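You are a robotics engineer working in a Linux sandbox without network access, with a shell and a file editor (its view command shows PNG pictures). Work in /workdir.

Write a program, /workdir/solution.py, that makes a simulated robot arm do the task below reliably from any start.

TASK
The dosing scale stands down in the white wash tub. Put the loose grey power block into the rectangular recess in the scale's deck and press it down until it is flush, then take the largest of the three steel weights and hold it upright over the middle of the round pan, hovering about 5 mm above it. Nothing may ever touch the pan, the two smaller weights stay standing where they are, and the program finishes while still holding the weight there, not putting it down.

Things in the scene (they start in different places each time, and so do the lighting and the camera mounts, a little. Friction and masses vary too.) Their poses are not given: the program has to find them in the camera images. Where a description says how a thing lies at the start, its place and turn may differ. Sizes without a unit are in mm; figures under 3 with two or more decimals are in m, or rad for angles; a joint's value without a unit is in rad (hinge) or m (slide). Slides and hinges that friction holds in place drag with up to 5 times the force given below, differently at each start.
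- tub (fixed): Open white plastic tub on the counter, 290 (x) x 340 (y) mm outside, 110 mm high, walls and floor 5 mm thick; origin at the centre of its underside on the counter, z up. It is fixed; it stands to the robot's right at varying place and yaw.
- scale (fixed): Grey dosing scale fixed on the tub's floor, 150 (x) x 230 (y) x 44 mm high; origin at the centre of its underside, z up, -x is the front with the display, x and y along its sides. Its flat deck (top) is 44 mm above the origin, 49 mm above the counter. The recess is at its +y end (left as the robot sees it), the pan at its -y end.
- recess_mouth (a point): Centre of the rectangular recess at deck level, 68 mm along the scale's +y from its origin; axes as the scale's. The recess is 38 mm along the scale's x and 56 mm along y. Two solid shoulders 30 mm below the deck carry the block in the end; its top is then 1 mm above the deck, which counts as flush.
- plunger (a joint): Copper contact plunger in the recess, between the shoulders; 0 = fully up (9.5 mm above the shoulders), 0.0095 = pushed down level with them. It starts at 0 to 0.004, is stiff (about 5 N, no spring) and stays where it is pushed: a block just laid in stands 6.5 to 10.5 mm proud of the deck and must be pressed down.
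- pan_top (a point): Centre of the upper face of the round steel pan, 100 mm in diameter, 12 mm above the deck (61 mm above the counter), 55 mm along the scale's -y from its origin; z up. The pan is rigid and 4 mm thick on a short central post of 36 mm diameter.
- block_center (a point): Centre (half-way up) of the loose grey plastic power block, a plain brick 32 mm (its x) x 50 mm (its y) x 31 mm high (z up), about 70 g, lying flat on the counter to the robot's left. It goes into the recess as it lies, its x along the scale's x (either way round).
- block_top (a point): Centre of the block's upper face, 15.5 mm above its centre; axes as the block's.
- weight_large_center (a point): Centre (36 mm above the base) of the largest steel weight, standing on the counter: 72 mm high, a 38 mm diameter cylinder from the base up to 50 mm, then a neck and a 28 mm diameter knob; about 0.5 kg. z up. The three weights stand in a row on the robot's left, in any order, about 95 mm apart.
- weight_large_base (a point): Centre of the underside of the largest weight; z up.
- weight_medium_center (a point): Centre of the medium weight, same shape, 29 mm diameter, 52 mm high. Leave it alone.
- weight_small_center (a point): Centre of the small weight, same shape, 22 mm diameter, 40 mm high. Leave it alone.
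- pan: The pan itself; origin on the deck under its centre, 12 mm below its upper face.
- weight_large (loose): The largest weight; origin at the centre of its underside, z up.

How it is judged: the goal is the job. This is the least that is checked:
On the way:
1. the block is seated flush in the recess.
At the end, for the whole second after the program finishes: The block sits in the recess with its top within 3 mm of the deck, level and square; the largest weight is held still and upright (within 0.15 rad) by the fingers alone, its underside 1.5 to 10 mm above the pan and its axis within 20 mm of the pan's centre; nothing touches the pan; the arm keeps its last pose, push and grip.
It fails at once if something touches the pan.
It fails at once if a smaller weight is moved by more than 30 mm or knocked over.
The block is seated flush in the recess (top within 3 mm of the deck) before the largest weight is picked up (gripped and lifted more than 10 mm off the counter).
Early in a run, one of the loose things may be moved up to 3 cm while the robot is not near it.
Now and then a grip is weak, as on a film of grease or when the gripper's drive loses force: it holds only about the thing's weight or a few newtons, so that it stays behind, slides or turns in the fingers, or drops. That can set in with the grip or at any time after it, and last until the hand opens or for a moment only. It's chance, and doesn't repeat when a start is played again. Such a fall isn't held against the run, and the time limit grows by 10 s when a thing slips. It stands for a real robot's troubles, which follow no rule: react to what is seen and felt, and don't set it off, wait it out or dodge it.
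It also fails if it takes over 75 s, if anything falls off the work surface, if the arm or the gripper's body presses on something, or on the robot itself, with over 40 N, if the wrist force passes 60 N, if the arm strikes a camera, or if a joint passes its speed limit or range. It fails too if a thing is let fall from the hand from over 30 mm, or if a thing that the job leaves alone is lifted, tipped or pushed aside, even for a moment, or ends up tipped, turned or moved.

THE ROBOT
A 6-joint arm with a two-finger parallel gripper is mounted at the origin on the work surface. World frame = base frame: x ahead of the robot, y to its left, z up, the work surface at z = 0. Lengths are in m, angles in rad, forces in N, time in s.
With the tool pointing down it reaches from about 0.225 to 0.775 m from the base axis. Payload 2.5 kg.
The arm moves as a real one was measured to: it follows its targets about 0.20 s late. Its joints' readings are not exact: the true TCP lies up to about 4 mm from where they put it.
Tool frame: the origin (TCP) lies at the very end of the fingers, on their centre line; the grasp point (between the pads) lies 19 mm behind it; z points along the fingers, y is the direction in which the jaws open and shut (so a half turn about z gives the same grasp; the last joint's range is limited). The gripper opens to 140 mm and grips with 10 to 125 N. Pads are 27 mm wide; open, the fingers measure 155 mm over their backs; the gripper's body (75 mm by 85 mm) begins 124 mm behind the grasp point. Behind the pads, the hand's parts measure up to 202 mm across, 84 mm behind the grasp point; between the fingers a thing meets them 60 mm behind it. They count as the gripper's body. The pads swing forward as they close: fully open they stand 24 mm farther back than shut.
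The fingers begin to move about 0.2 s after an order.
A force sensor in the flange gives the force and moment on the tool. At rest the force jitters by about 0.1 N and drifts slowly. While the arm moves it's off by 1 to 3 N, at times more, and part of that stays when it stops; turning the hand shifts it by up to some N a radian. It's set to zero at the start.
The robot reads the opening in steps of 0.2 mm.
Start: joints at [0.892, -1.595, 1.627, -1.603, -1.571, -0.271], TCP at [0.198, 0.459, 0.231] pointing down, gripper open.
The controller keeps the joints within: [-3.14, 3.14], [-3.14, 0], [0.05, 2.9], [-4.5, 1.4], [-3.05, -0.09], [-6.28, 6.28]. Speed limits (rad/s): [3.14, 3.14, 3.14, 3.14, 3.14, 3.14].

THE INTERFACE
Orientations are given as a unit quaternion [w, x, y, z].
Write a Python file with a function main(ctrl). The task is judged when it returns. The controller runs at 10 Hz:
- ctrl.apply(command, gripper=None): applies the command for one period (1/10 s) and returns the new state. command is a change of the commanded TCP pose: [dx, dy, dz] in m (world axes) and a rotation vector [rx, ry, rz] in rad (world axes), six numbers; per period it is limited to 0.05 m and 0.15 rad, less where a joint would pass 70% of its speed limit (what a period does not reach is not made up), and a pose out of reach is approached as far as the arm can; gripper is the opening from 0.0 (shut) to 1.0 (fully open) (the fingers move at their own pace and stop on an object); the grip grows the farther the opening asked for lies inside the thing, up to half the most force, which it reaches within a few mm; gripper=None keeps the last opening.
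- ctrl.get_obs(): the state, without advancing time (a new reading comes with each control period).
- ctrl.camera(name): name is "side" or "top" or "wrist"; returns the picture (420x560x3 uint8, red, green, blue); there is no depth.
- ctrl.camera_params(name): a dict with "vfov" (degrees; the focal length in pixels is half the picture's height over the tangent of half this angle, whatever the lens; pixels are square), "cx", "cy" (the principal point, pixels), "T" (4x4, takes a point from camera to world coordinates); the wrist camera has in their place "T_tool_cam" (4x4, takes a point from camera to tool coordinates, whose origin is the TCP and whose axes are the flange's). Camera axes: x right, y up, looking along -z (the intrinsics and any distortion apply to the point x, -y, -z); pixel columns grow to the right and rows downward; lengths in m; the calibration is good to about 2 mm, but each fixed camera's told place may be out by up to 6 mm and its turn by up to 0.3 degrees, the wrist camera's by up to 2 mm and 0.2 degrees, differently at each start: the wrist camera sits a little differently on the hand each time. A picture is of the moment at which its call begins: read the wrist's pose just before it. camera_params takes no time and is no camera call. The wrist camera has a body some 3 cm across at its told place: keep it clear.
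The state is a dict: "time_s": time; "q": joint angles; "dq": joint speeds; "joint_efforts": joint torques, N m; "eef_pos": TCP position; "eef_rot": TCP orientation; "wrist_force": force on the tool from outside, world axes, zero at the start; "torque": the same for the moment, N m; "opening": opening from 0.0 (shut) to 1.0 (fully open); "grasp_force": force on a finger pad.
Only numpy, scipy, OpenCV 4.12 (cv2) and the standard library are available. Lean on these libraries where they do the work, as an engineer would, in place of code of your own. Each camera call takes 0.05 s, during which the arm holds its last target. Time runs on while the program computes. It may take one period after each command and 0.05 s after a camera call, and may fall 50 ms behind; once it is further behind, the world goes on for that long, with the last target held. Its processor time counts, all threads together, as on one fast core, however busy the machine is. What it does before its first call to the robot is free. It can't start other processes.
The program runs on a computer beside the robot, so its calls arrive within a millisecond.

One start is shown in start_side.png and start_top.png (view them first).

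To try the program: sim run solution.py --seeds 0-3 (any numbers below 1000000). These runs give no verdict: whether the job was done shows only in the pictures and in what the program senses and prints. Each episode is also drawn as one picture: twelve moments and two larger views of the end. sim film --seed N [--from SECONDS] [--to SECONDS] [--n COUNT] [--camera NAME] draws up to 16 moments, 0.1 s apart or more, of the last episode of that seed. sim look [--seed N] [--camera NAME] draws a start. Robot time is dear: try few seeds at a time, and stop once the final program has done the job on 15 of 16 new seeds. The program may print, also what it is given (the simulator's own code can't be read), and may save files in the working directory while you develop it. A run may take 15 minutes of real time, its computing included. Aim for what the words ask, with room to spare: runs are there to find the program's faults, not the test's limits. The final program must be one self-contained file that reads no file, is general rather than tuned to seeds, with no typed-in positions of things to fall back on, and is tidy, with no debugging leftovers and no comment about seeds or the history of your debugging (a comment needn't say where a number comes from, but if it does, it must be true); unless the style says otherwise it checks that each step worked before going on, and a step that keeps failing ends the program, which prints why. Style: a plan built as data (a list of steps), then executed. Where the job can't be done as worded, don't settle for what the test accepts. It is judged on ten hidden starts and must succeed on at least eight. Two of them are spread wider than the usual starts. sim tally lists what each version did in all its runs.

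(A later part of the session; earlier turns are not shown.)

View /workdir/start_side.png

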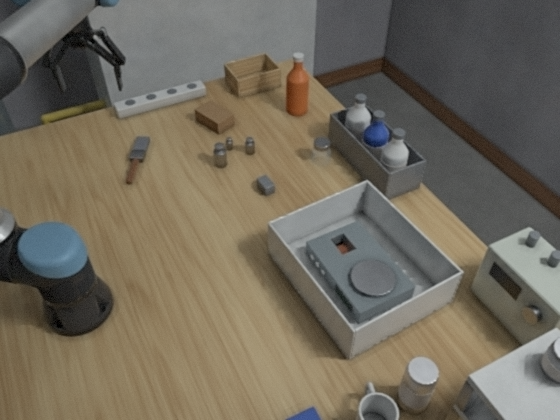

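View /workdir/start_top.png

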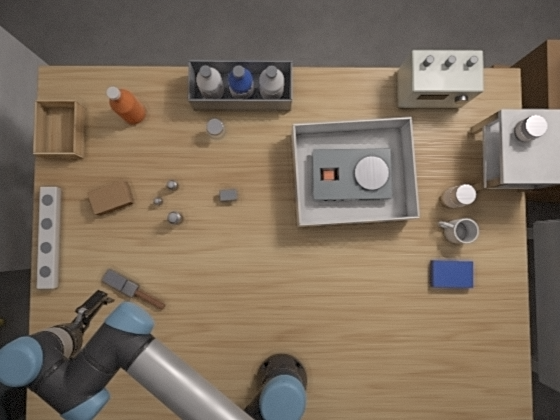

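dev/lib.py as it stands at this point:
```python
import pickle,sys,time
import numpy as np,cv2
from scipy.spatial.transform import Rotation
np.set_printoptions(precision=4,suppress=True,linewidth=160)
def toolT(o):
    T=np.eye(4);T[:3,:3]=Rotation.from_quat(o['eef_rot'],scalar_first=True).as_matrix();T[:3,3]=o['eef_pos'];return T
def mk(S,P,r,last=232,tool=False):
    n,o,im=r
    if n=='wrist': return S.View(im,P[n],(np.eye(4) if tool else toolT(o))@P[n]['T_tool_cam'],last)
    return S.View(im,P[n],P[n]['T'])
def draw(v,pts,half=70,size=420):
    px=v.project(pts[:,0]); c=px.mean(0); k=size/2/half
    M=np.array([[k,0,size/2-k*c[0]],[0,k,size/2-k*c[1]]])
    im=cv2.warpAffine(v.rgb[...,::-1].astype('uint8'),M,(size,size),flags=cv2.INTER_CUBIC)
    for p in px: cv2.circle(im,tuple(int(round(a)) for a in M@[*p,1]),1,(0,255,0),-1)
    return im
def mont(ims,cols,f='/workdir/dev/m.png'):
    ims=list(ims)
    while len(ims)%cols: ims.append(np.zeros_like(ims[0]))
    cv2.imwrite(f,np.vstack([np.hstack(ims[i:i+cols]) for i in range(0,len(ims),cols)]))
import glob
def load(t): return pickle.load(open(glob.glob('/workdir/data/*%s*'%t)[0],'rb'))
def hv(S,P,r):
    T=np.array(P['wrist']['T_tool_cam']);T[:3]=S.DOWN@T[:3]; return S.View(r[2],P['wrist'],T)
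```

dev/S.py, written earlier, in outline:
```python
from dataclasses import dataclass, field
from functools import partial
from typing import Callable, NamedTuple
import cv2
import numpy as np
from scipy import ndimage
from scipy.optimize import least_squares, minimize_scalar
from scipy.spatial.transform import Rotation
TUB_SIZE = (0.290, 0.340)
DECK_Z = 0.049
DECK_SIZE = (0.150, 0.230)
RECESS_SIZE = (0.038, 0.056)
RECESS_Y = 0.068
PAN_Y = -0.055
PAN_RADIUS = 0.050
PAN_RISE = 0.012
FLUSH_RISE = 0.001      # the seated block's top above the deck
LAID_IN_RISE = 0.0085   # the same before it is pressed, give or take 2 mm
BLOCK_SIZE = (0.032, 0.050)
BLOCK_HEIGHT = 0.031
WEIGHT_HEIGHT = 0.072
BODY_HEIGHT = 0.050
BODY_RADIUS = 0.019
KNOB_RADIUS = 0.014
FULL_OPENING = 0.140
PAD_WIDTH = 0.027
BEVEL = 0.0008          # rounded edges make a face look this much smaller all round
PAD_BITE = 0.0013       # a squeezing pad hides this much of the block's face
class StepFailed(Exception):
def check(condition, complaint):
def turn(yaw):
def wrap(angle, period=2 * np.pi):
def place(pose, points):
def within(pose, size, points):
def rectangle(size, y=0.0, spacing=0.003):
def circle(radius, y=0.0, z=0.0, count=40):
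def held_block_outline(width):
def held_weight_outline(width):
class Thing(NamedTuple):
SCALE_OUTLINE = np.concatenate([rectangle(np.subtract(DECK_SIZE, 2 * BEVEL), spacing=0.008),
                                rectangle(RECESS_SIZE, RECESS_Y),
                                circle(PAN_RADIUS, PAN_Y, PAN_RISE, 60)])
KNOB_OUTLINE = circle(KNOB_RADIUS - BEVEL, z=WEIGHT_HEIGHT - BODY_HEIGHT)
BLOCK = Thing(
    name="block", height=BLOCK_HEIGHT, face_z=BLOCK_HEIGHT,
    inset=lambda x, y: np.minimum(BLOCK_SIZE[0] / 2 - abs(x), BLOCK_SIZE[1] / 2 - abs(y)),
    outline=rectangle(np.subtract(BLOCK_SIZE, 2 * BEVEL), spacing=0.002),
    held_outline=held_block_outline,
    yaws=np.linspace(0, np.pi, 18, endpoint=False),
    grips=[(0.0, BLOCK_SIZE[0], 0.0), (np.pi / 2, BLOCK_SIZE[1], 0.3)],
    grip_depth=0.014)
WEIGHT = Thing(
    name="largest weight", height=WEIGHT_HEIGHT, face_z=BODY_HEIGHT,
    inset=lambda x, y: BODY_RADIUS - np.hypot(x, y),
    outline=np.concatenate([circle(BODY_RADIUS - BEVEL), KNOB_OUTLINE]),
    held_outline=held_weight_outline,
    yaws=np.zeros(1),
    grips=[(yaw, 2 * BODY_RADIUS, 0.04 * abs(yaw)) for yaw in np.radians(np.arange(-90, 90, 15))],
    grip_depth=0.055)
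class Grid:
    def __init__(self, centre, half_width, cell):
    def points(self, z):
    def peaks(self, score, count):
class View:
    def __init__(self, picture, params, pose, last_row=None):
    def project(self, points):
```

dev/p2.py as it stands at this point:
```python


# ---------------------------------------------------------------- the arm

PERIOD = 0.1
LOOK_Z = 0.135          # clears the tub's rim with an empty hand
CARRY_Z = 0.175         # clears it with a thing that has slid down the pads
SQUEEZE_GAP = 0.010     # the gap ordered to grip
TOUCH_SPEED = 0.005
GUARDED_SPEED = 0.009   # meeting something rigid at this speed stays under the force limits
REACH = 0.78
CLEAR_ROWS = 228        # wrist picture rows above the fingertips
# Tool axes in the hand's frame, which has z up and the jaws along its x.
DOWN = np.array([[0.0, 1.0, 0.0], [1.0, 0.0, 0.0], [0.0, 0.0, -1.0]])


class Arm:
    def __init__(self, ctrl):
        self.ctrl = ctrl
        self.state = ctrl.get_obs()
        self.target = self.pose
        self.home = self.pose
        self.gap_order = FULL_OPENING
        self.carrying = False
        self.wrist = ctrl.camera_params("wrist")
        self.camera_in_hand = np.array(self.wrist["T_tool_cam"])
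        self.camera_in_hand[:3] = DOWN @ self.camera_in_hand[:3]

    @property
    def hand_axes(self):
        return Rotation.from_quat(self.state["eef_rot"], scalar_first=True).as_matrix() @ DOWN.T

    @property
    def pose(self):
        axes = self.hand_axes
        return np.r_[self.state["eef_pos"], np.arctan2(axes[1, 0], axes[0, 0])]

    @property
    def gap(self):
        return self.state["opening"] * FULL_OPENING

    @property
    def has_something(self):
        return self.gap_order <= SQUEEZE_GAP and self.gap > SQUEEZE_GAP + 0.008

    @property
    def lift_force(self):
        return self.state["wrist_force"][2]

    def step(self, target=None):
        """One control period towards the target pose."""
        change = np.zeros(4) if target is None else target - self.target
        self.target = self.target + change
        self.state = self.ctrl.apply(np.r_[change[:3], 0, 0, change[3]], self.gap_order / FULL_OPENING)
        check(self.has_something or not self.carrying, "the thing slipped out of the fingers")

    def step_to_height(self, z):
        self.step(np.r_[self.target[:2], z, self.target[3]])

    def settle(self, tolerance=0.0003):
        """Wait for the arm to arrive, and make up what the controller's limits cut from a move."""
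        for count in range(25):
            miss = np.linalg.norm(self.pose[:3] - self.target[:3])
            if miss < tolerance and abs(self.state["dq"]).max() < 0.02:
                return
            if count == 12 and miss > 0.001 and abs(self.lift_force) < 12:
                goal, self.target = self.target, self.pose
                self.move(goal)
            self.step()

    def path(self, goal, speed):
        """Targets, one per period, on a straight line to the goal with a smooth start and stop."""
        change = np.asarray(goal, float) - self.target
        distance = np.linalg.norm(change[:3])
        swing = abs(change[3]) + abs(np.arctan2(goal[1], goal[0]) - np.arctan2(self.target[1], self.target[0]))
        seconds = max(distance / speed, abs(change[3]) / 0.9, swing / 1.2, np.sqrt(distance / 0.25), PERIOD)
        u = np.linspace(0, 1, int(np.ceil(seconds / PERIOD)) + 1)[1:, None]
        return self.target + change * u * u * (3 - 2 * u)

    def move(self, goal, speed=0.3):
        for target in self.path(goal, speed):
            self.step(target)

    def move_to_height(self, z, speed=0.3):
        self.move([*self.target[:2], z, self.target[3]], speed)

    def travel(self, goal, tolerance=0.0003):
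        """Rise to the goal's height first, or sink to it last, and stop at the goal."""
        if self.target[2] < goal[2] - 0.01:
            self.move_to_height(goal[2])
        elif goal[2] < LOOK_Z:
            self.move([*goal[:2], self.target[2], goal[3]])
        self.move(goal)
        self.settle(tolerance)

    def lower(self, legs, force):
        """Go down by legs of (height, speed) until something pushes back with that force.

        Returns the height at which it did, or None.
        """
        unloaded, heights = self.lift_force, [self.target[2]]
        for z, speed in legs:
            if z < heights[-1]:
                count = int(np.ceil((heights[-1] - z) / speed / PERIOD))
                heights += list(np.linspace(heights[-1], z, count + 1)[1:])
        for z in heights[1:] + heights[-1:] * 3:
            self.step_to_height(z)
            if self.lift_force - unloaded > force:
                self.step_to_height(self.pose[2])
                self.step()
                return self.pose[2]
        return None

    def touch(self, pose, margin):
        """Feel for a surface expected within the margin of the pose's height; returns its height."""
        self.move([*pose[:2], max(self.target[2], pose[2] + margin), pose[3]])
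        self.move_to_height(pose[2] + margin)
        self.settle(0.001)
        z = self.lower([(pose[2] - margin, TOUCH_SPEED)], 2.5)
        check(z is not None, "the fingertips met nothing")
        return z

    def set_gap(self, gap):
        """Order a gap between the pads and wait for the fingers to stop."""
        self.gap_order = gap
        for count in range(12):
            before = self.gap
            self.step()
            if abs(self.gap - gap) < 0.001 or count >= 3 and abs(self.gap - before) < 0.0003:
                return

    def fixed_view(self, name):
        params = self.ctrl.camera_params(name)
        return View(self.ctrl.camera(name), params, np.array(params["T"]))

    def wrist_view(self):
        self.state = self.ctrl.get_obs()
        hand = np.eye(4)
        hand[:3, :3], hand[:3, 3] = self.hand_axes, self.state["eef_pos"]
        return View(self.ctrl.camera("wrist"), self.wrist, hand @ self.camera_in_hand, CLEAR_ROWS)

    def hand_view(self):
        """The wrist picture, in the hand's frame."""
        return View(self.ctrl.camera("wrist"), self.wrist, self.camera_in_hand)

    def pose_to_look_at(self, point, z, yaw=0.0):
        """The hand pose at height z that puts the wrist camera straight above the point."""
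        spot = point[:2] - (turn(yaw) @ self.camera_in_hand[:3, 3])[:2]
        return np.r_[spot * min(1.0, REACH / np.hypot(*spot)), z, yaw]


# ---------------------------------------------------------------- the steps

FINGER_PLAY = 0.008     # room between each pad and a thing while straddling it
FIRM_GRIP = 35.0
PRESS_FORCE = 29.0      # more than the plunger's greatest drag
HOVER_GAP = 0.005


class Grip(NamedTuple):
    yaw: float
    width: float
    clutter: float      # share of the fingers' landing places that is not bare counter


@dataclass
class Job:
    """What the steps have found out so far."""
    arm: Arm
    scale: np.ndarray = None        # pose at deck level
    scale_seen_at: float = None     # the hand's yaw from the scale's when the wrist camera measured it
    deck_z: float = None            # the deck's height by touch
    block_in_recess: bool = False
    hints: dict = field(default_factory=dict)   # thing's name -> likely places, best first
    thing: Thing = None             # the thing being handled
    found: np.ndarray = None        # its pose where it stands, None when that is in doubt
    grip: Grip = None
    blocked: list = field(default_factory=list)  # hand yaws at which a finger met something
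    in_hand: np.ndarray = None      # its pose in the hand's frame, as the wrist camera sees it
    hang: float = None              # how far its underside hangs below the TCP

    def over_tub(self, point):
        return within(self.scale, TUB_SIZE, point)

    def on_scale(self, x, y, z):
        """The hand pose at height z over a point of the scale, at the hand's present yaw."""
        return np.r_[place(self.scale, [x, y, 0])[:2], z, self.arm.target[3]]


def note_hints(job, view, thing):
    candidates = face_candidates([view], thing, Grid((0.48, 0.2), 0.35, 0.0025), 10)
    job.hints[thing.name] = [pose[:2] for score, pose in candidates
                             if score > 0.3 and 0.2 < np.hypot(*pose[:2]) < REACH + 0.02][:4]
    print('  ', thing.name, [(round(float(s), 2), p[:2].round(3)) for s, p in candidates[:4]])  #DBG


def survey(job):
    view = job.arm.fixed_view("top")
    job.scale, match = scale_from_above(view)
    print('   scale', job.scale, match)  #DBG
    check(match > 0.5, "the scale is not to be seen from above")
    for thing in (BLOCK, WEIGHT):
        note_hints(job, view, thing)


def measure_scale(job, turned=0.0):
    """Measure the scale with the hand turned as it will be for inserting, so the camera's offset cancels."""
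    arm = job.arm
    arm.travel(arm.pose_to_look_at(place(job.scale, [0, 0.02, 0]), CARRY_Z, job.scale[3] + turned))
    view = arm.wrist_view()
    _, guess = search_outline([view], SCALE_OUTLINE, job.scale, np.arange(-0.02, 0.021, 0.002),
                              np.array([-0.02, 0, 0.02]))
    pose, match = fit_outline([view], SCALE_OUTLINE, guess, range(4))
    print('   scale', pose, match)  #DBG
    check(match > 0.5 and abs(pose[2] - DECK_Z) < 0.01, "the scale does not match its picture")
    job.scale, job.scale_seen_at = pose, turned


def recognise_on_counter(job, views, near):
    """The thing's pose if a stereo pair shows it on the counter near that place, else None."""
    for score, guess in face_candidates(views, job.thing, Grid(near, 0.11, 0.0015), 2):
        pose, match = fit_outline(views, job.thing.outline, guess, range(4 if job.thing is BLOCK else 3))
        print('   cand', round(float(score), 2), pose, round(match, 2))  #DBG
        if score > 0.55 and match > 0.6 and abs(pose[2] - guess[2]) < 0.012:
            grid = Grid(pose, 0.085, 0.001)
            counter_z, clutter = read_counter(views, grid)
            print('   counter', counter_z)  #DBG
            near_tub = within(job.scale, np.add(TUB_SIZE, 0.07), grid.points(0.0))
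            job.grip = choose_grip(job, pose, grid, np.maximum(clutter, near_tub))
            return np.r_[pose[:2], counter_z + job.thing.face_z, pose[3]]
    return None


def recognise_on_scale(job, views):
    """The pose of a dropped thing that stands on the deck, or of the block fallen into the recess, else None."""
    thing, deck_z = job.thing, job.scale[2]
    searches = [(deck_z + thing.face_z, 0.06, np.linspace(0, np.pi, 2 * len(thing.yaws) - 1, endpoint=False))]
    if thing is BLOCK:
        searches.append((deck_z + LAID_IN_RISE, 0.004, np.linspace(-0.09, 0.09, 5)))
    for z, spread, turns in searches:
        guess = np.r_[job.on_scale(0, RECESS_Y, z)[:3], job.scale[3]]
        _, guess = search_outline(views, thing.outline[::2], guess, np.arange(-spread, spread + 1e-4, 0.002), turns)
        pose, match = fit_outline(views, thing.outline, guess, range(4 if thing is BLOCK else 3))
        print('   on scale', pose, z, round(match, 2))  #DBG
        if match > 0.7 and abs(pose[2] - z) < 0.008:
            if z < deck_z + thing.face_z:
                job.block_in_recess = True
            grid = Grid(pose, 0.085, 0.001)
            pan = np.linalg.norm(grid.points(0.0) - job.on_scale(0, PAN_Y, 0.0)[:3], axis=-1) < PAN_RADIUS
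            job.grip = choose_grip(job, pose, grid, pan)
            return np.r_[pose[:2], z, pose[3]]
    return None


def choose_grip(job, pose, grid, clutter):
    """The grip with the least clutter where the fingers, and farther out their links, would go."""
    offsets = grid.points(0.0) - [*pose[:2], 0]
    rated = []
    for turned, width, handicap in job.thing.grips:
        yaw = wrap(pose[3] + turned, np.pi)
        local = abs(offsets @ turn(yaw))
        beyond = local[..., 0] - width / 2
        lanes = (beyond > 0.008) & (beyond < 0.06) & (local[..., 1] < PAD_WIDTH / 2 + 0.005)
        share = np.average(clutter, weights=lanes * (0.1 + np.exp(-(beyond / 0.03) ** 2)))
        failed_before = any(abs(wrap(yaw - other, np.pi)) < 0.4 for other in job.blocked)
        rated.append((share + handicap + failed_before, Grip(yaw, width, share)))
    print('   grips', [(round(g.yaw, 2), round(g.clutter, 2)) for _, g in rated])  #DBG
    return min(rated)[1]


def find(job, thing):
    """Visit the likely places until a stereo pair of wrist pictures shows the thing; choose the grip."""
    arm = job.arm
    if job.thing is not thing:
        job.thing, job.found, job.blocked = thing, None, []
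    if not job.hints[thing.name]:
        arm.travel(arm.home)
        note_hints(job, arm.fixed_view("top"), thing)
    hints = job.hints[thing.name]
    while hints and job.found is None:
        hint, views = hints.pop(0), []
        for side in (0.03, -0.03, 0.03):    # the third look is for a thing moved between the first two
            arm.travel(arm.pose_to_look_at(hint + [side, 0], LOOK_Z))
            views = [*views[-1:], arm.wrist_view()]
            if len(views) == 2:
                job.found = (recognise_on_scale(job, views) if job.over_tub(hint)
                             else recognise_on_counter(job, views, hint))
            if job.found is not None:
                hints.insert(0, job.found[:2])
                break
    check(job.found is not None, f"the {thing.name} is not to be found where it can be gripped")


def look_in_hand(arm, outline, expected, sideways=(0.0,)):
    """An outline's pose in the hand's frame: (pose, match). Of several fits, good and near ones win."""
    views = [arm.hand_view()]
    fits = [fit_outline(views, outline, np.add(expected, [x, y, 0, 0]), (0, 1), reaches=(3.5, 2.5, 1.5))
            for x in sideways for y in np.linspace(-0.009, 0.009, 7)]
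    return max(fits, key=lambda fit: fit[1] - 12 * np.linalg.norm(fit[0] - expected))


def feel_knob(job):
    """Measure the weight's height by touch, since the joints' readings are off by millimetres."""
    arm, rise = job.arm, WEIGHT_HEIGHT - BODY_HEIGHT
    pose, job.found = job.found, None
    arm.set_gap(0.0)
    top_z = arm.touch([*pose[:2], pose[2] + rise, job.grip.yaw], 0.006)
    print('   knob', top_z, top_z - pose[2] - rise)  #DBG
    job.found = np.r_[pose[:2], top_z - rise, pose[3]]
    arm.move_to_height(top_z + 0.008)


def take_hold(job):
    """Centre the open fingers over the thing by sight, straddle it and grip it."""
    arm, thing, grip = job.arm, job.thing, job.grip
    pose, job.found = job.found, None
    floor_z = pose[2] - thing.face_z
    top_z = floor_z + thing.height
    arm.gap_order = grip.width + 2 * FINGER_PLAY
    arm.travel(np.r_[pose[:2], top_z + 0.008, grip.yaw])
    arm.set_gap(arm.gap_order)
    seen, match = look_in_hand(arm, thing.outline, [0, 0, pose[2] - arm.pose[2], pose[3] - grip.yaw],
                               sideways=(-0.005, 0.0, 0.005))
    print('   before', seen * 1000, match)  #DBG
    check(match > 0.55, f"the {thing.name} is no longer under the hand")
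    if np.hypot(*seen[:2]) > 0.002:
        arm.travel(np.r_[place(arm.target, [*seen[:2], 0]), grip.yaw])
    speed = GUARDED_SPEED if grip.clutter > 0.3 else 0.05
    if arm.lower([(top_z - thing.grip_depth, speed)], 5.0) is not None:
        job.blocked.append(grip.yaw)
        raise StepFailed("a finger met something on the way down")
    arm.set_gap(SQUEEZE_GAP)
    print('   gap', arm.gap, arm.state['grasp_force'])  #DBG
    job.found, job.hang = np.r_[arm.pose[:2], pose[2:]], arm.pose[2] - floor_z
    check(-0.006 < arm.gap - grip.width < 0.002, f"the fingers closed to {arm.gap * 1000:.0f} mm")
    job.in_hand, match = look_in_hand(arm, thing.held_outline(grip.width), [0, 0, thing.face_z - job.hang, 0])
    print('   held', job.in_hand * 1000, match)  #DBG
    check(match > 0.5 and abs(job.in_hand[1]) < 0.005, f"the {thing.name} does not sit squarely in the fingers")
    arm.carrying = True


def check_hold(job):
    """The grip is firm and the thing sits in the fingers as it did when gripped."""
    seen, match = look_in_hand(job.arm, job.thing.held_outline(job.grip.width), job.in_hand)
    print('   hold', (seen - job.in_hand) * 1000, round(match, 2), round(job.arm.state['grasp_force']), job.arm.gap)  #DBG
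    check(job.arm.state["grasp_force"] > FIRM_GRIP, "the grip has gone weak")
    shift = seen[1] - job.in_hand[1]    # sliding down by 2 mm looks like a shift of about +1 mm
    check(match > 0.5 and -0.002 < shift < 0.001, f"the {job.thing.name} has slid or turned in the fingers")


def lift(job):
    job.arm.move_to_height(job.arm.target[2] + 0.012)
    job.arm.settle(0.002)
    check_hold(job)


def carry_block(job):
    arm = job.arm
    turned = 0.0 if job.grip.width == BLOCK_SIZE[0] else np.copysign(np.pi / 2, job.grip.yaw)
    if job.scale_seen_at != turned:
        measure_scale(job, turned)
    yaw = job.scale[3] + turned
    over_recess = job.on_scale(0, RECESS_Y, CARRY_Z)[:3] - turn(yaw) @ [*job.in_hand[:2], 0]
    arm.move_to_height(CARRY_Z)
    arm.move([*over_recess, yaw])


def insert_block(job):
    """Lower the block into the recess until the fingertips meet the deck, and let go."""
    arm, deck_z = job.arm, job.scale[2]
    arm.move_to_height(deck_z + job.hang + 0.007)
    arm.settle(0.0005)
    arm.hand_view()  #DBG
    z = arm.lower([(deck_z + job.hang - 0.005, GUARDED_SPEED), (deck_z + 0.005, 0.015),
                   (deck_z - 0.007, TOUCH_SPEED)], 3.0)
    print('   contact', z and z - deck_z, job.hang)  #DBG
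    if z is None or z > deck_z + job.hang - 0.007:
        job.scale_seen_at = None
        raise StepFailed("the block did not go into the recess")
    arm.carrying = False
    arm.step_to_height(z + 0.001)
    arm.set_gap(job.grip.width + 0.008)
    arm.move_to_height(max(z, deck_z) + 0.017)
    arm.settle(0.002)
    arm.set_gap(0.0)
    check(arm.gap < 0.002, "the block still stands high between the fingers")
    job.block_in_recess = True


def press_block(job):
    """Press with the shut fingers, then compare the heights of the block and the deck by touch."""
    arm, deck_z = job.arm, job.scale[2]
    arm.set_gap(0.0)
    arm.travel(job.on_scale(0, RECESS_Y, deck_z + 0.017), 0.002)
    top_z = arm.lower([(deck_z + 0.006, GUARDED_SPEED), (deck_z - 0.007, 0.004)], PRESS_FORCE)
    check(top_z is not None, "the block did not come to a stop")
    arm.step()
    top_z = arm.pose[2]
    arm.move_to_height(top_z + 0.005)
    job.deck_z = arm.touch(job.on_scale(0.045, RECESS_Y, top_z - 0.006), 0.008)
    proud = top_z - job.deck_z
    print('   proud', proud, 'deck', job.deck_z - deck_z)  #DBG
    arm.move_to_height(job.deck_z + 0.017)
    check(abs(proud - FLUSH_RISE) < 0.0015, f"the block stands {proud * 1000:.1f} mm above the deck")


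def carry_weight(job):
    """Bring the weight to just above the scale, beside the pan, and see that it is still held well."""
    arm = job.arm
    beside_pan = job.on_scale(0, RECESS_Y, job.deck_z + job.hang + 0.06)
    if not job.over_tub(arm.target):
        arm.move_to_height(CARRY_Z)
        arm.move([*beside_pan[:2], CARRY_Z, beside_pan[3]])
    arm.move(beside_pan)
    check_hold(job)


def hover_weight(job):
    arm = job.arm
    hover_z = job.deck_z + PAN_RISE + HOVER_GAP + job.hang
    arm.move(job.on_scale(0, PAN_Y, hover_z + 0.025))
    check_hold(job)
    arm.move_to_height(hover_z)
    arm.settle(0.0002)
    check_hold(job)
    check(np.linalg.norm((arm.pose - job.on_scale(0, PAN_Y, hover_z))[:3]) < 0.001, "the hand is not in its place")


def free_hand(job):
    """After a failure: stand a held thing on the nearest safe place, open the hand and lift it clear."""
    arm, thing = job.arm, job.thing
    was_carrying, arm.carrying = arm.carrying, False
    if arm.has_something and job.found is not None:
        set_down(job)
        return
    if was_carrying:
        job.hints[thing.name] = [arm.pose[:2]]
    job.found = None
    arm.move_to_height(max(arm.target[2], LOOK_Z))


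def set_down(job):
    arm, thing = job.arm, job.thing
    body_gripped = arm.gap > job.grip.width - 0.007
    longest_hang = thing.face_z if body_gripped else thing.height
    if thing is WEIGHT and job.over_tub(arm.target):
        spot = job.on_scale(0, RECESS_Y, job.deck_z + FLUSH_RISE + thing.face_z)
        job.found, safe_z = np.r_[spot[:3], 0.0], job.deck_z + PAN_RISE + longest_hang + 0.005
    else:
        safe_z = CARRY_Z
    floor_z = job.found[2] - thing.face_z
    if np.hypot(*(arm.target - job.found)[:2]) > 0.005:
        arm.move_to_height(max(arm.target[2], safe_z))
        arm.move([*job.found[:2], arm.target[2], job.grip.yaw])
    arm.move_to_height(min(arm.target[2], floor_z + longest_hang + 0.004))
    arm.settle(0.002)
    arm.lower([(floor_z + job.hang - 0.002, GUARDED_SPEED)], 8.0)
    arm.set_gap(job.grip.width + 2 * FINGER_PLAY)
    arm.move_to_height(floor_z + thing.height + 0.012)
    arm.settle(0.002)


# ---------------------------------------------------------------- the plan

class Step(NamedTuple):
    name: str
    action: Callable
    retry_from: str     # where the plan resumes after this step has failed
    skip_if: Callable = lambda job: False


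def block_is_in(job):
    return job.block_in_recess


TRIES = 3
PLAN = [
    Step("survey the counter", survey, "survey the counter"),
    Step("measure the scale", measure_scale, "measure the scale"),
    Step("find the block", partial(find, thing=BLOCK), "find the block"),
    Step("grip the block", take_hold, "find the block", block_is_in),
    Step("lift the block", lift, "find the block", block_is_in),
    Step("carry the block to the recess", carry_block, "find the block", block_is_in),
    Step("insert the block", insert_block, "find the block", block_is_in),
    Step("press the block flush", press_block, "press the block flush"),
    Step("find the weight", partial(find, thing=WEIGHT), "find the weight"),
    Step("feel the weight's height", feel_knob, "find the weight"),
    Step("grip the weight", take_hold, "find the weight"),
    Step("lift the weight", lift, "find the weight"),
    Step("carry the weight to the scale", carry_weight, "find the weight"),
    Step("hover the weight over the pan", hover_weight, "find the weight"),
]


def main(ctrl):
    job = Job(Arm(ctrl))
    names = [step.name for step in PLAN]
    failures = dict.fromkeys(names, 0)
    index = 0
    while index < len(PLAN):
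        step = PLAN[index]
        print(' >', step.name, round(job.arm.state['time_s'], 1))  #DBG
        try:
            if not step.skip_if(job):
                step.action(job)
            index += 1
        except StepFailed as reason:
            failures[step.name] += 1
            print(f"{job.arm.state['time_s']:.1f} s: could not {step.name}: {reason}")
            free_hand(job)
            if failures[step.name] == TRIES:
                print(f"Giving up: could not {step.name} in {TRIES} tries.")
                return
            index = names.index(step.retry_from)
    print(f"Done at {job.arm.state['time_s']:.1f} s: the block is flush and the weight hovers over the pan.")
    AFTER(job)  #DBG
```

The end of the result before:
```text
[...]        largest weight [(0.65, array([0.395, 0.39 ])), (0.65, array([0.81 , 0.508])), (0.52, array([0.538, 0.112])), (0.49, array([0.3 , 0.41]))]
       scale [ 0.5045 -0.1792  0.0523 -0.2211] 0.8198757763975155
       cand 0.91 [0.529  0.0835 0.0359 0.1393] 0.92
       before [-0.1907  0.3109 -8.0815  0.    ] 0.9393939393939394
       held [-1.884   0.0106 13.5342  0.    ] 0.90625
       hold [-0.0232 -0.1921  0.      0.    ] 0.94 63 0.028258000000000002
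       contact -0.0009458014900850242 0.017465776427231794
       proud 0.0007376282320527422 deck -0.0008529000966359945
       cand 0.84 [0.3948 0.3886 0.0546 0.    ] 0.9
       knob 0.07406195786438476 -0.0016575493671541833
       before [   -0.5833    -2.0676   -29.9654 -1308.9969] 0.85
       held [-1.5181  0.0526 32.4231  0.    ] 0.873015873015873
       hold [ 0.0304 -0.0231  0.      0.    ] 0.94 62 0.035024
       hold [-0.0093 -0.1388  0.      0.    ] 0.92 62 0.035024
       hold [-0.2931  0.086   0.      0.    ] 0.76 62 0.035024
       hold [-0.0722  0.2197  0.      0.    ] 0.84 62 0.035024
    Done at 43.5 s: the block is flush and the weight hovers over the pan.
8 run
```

```bash
cd /workdir/dev; python3 - <<'E'
def rep(s,a,b):
    assert s.count(a)==1,(s.count(a),a); return s.replace(a,b)
s=open('p2.py').read()
a=s.index("def look_in_hand"); b=s.index("def feel_knob")
s=s[:a]+'''def look_in_hand(arm, outline, expected, other_starts):
    """Where an outline appears in the hand's frame, at the expected height: (pose, match).

    It is fitted from the expected pose, from poses along the pads, and from the other offsets given.
    Good and near fits win.
    """
    views, camera = [arm.hand_view()], arm.camera_in_hand[:3, 3]
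    starts = [(0, y, 0) for y in np.linspace(-0.009, 0.009, 7)] + list(other_starts)
    fits = []
    for start in starts:
        pose, match = fit_outline(views, outline, np.add(expected, [*start, 0]), (0, 1), reaches=(3.5, 2.5, 1.5))
        pose[:3] = camera + (pose[:3] - camera) * (expected[2] - camera[2]) / (pose[2] - camera[2])
        fits.append((pose, match))
    return max(fits, key=lambda fit: fit[1] - min(0.1, 12 * np.linalg.norm(fit[0] - expected)))


'''+s[b:]
s=rep(s,"sideways=(-0.005, 0.0, 0.005))","SHIFTED_STARTS)")
s=rep(s,"thing.face_z - job.hang, 0])","thing.face_z - job.hang, 0], [])")
s=rep(s,"job.grip.width), job.in_hand)","job.grip.width), job.in_hand, SLID_STARTS)")
s=rep(s,"HOVER_GAP = 0.005\n","HOVER_GAP = 0.005\nSHIFTED_STARTS = [(x, y, 0) for x in (-0.005, 0.005) for y in (-0.005, 0, 0.005)]\nSLID_STARTS = [(0, 0, -slide) for slide in np.arange(0.005, 0.036, 0.005)]\n")
s=rep(s,"match > 0.5 and -0.002","match > 0.55 and -0.002")
s=rep(s,"deck_z + job.hang - 0.005, GUARDED_SPEED","deck_z + job.hang - 0.007, GUARDED_SPEED")
s=rep(s,"(deck_z - 0.007, TOUCH_SPEED)","(deck_z - 0.01, TOUCH_SPEED)")
s=rep(s,"(deck_z - 0.007, 0.004)","(deck_z - 0.011, 0.004)")
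open('p2.py','w').write(s)
E
cat p1.py p2.py > S.py
cat > t6.py <<'E'
from lib import *
import S
class A: pass
for f in sorted(glob.glob('../data/run_[abcd]*')):
    P,rec,log=pickle.load(open(f,'rb')); print(f[8:],end=' ')
    ref=None
    for r in rec:
        if r[0]!='wrist' or r[1]['grasp_force']<8 : ref=None; continue
        g=r[1]['opening']*140
        if 33<g<38: o,z=S.held_weight_outline(.038),.0325
        else: o,z=S.held_block_outline(.032 if g<33 else .05),.0135
        if z<.02 and r[1]['eef_pos'][2]>.045: continue
        a=A();v=hv(S,P,r);a.hand_view=lambda:v;a.camera_in_hand=v.pose
        if ref is None: ref,q=S.look_in_hand(a,o,[0,0,z,0],[]); print(' |','W' if z>.02 else 'B',end=' ')
        else:
            t=time.process_time();p,q=S.look_in_hand(a,o,ref,S.SLID_STARTS); print('%.1f/%.2f'%((p-ref)[1]*1e3,q),end=' ')
    print(' weak:',sorted({int(o['time_s']) for a,o in zip(log,log[1:]) if o['g']<.08 and 20<o['opening']*140<52 and 1<o['grasp_force']<50}))
E
python3 t6.py; grep -A70 'seed 12' out_d.txt | grep -e '>' -e grips | head -24
```

```text
run_a_3ca099.pkl  weak: []
run_a_7c882f.pkl  weak: []
run_a_e42cea.pkl  | B 0.4/0.88  | W 5.7/0.81  weak: [31, 32]
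run_b_199bef.pkl  | B -0.4/0.86  | W -0.1/0.81 -0.0/0.75 -0.2/0.81 -0.2/0.79 -0.1/0.63  weak: []
run_b_461d36.pkl  | B -0.2/0.83  | B -0.1/0.84  | W 0.0/0.79 -0.2/0.79 -0.1/0.75 -0.3/0.71 -0.1/0.70  weak: [9, 10, 11]
run_c_1c0b46.pkl  | B 0.3/0.86  | W -0.0/0.78 0.6/0.79 0.4/0.75 0.3/0.81  weak: []
run_c_2235a1.pkl  | B 0.0/0.89  | W 0.1/0.89 0.3/0.63 -0.0/0.83 0.1/0.81  weak: []
run_c_73444d.pkl  | B 0.0/0.91  | W -0.3/0.79 -0.1/0.86 0.1/0.83 0.2/0.78  weak: []
run_c_b6cd23.pkl  | B -0.1/0.92  | W -0.6/0.84 -0.2/0.81 -0.1/0.84 -0.1/0.75  weak: []
run_c_bcb79b.pkl  | B -0.0/0.77  | W 0.2/0.83 0.2/0.67 0.3/0.67 0.2/0.70  weak: []
run_c_e6b483.pkl  | B -0.0/0.81  | W 4.0/0.76  | W -0.5/0.73 -0.4/0.87 -0.6/0.86 -0.7/0.81  weak: []
run_d_42626d.pkl  | B -0.1/0.88  | W 4.0/0.81  | W -0.1/0.83 0.2/0.79 0.0/0.84 0.1/0.79  weak: [34, 35, 36, 37]
run_d_4c048f.pkl  | B -0.1/0.94  | W -0.0/0.92 -0.1/0.90 0.1/0.79 0.2/0.81  weak: []
run_d_8784f2.pkl  | B 0.0/0.77  | W -0.0/0.75 -0.1/0.76 -0.2/0.79 -0.1/0.73  weak: []
run_d_95c0b0.pkl  | B 0.1/0.88  | W -0.3/0.90 -0.2/0.87 -0.1/0.78 -0.0/0.78  weak: []
run_d_96341a.pkl  | B -0.1/0.95  | W -0.4/0.78 -0.2/0.81 -0.2/0.83 -0.1/0.78  weak: []
run_d_a1225e.pkl  | B 0.2/0.80  | W 0.1/0.89 -0.3/0.87 -0.5/0.92 -0.2/0.81  weak: []
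run_d_c3362f.pkl  | B 1.6/0.78  | B -0.1/0.78  | W 3.7/0.79  | W -0.1/0.71 0.5/0.86 0.1/0.76 -0.2/0.71  weak: [11, 45, 46, 47, 48]
run_d_eae923.pkl  | B 0.0/0.81  | W -0.2/0.95 -0.4/0.81 0.1/0.76 -0.2/0.62  weak: []
     > survey the counter 0.0
     > measure the scale 0.0
     > find the block 3.4
       grips [(-0.42, 0.31), (1.15, 0.02)]
     > grip the block 6.2
     > lift the block 11.6
     > find the block 14.9
     > grip the block 14.9
     > lift the block 18.9
     > carry the block to the recess 19.5
     > insert the block 21.5
     > press the block flush 28.4
     > find the weight 36.0
       grips [(-1.57, 0.1), (-1.31, 0.11), (-1.05, 0.12), (-0.79, 0.14), (-0.52, 0.13), (-0.26, 0.13), (0.0, 0.19), (0.26, 0.15), (0.52, 0.16), (0.79, 0.15), (1.05, 0.11), (1.31, 0.09)]
     > feel the weight's height 39.3
     > grip the weight 43.1
     > lift the weight 45.7
     > find the weight 49.7
     > feel the weight's height 49.7
     > grip the weight 52.7
     > lift the weight 55.2
     > carry the weight to the scale 55.9
     > hover the weight over the pan 58.4
     > survey the counter 0.0
```

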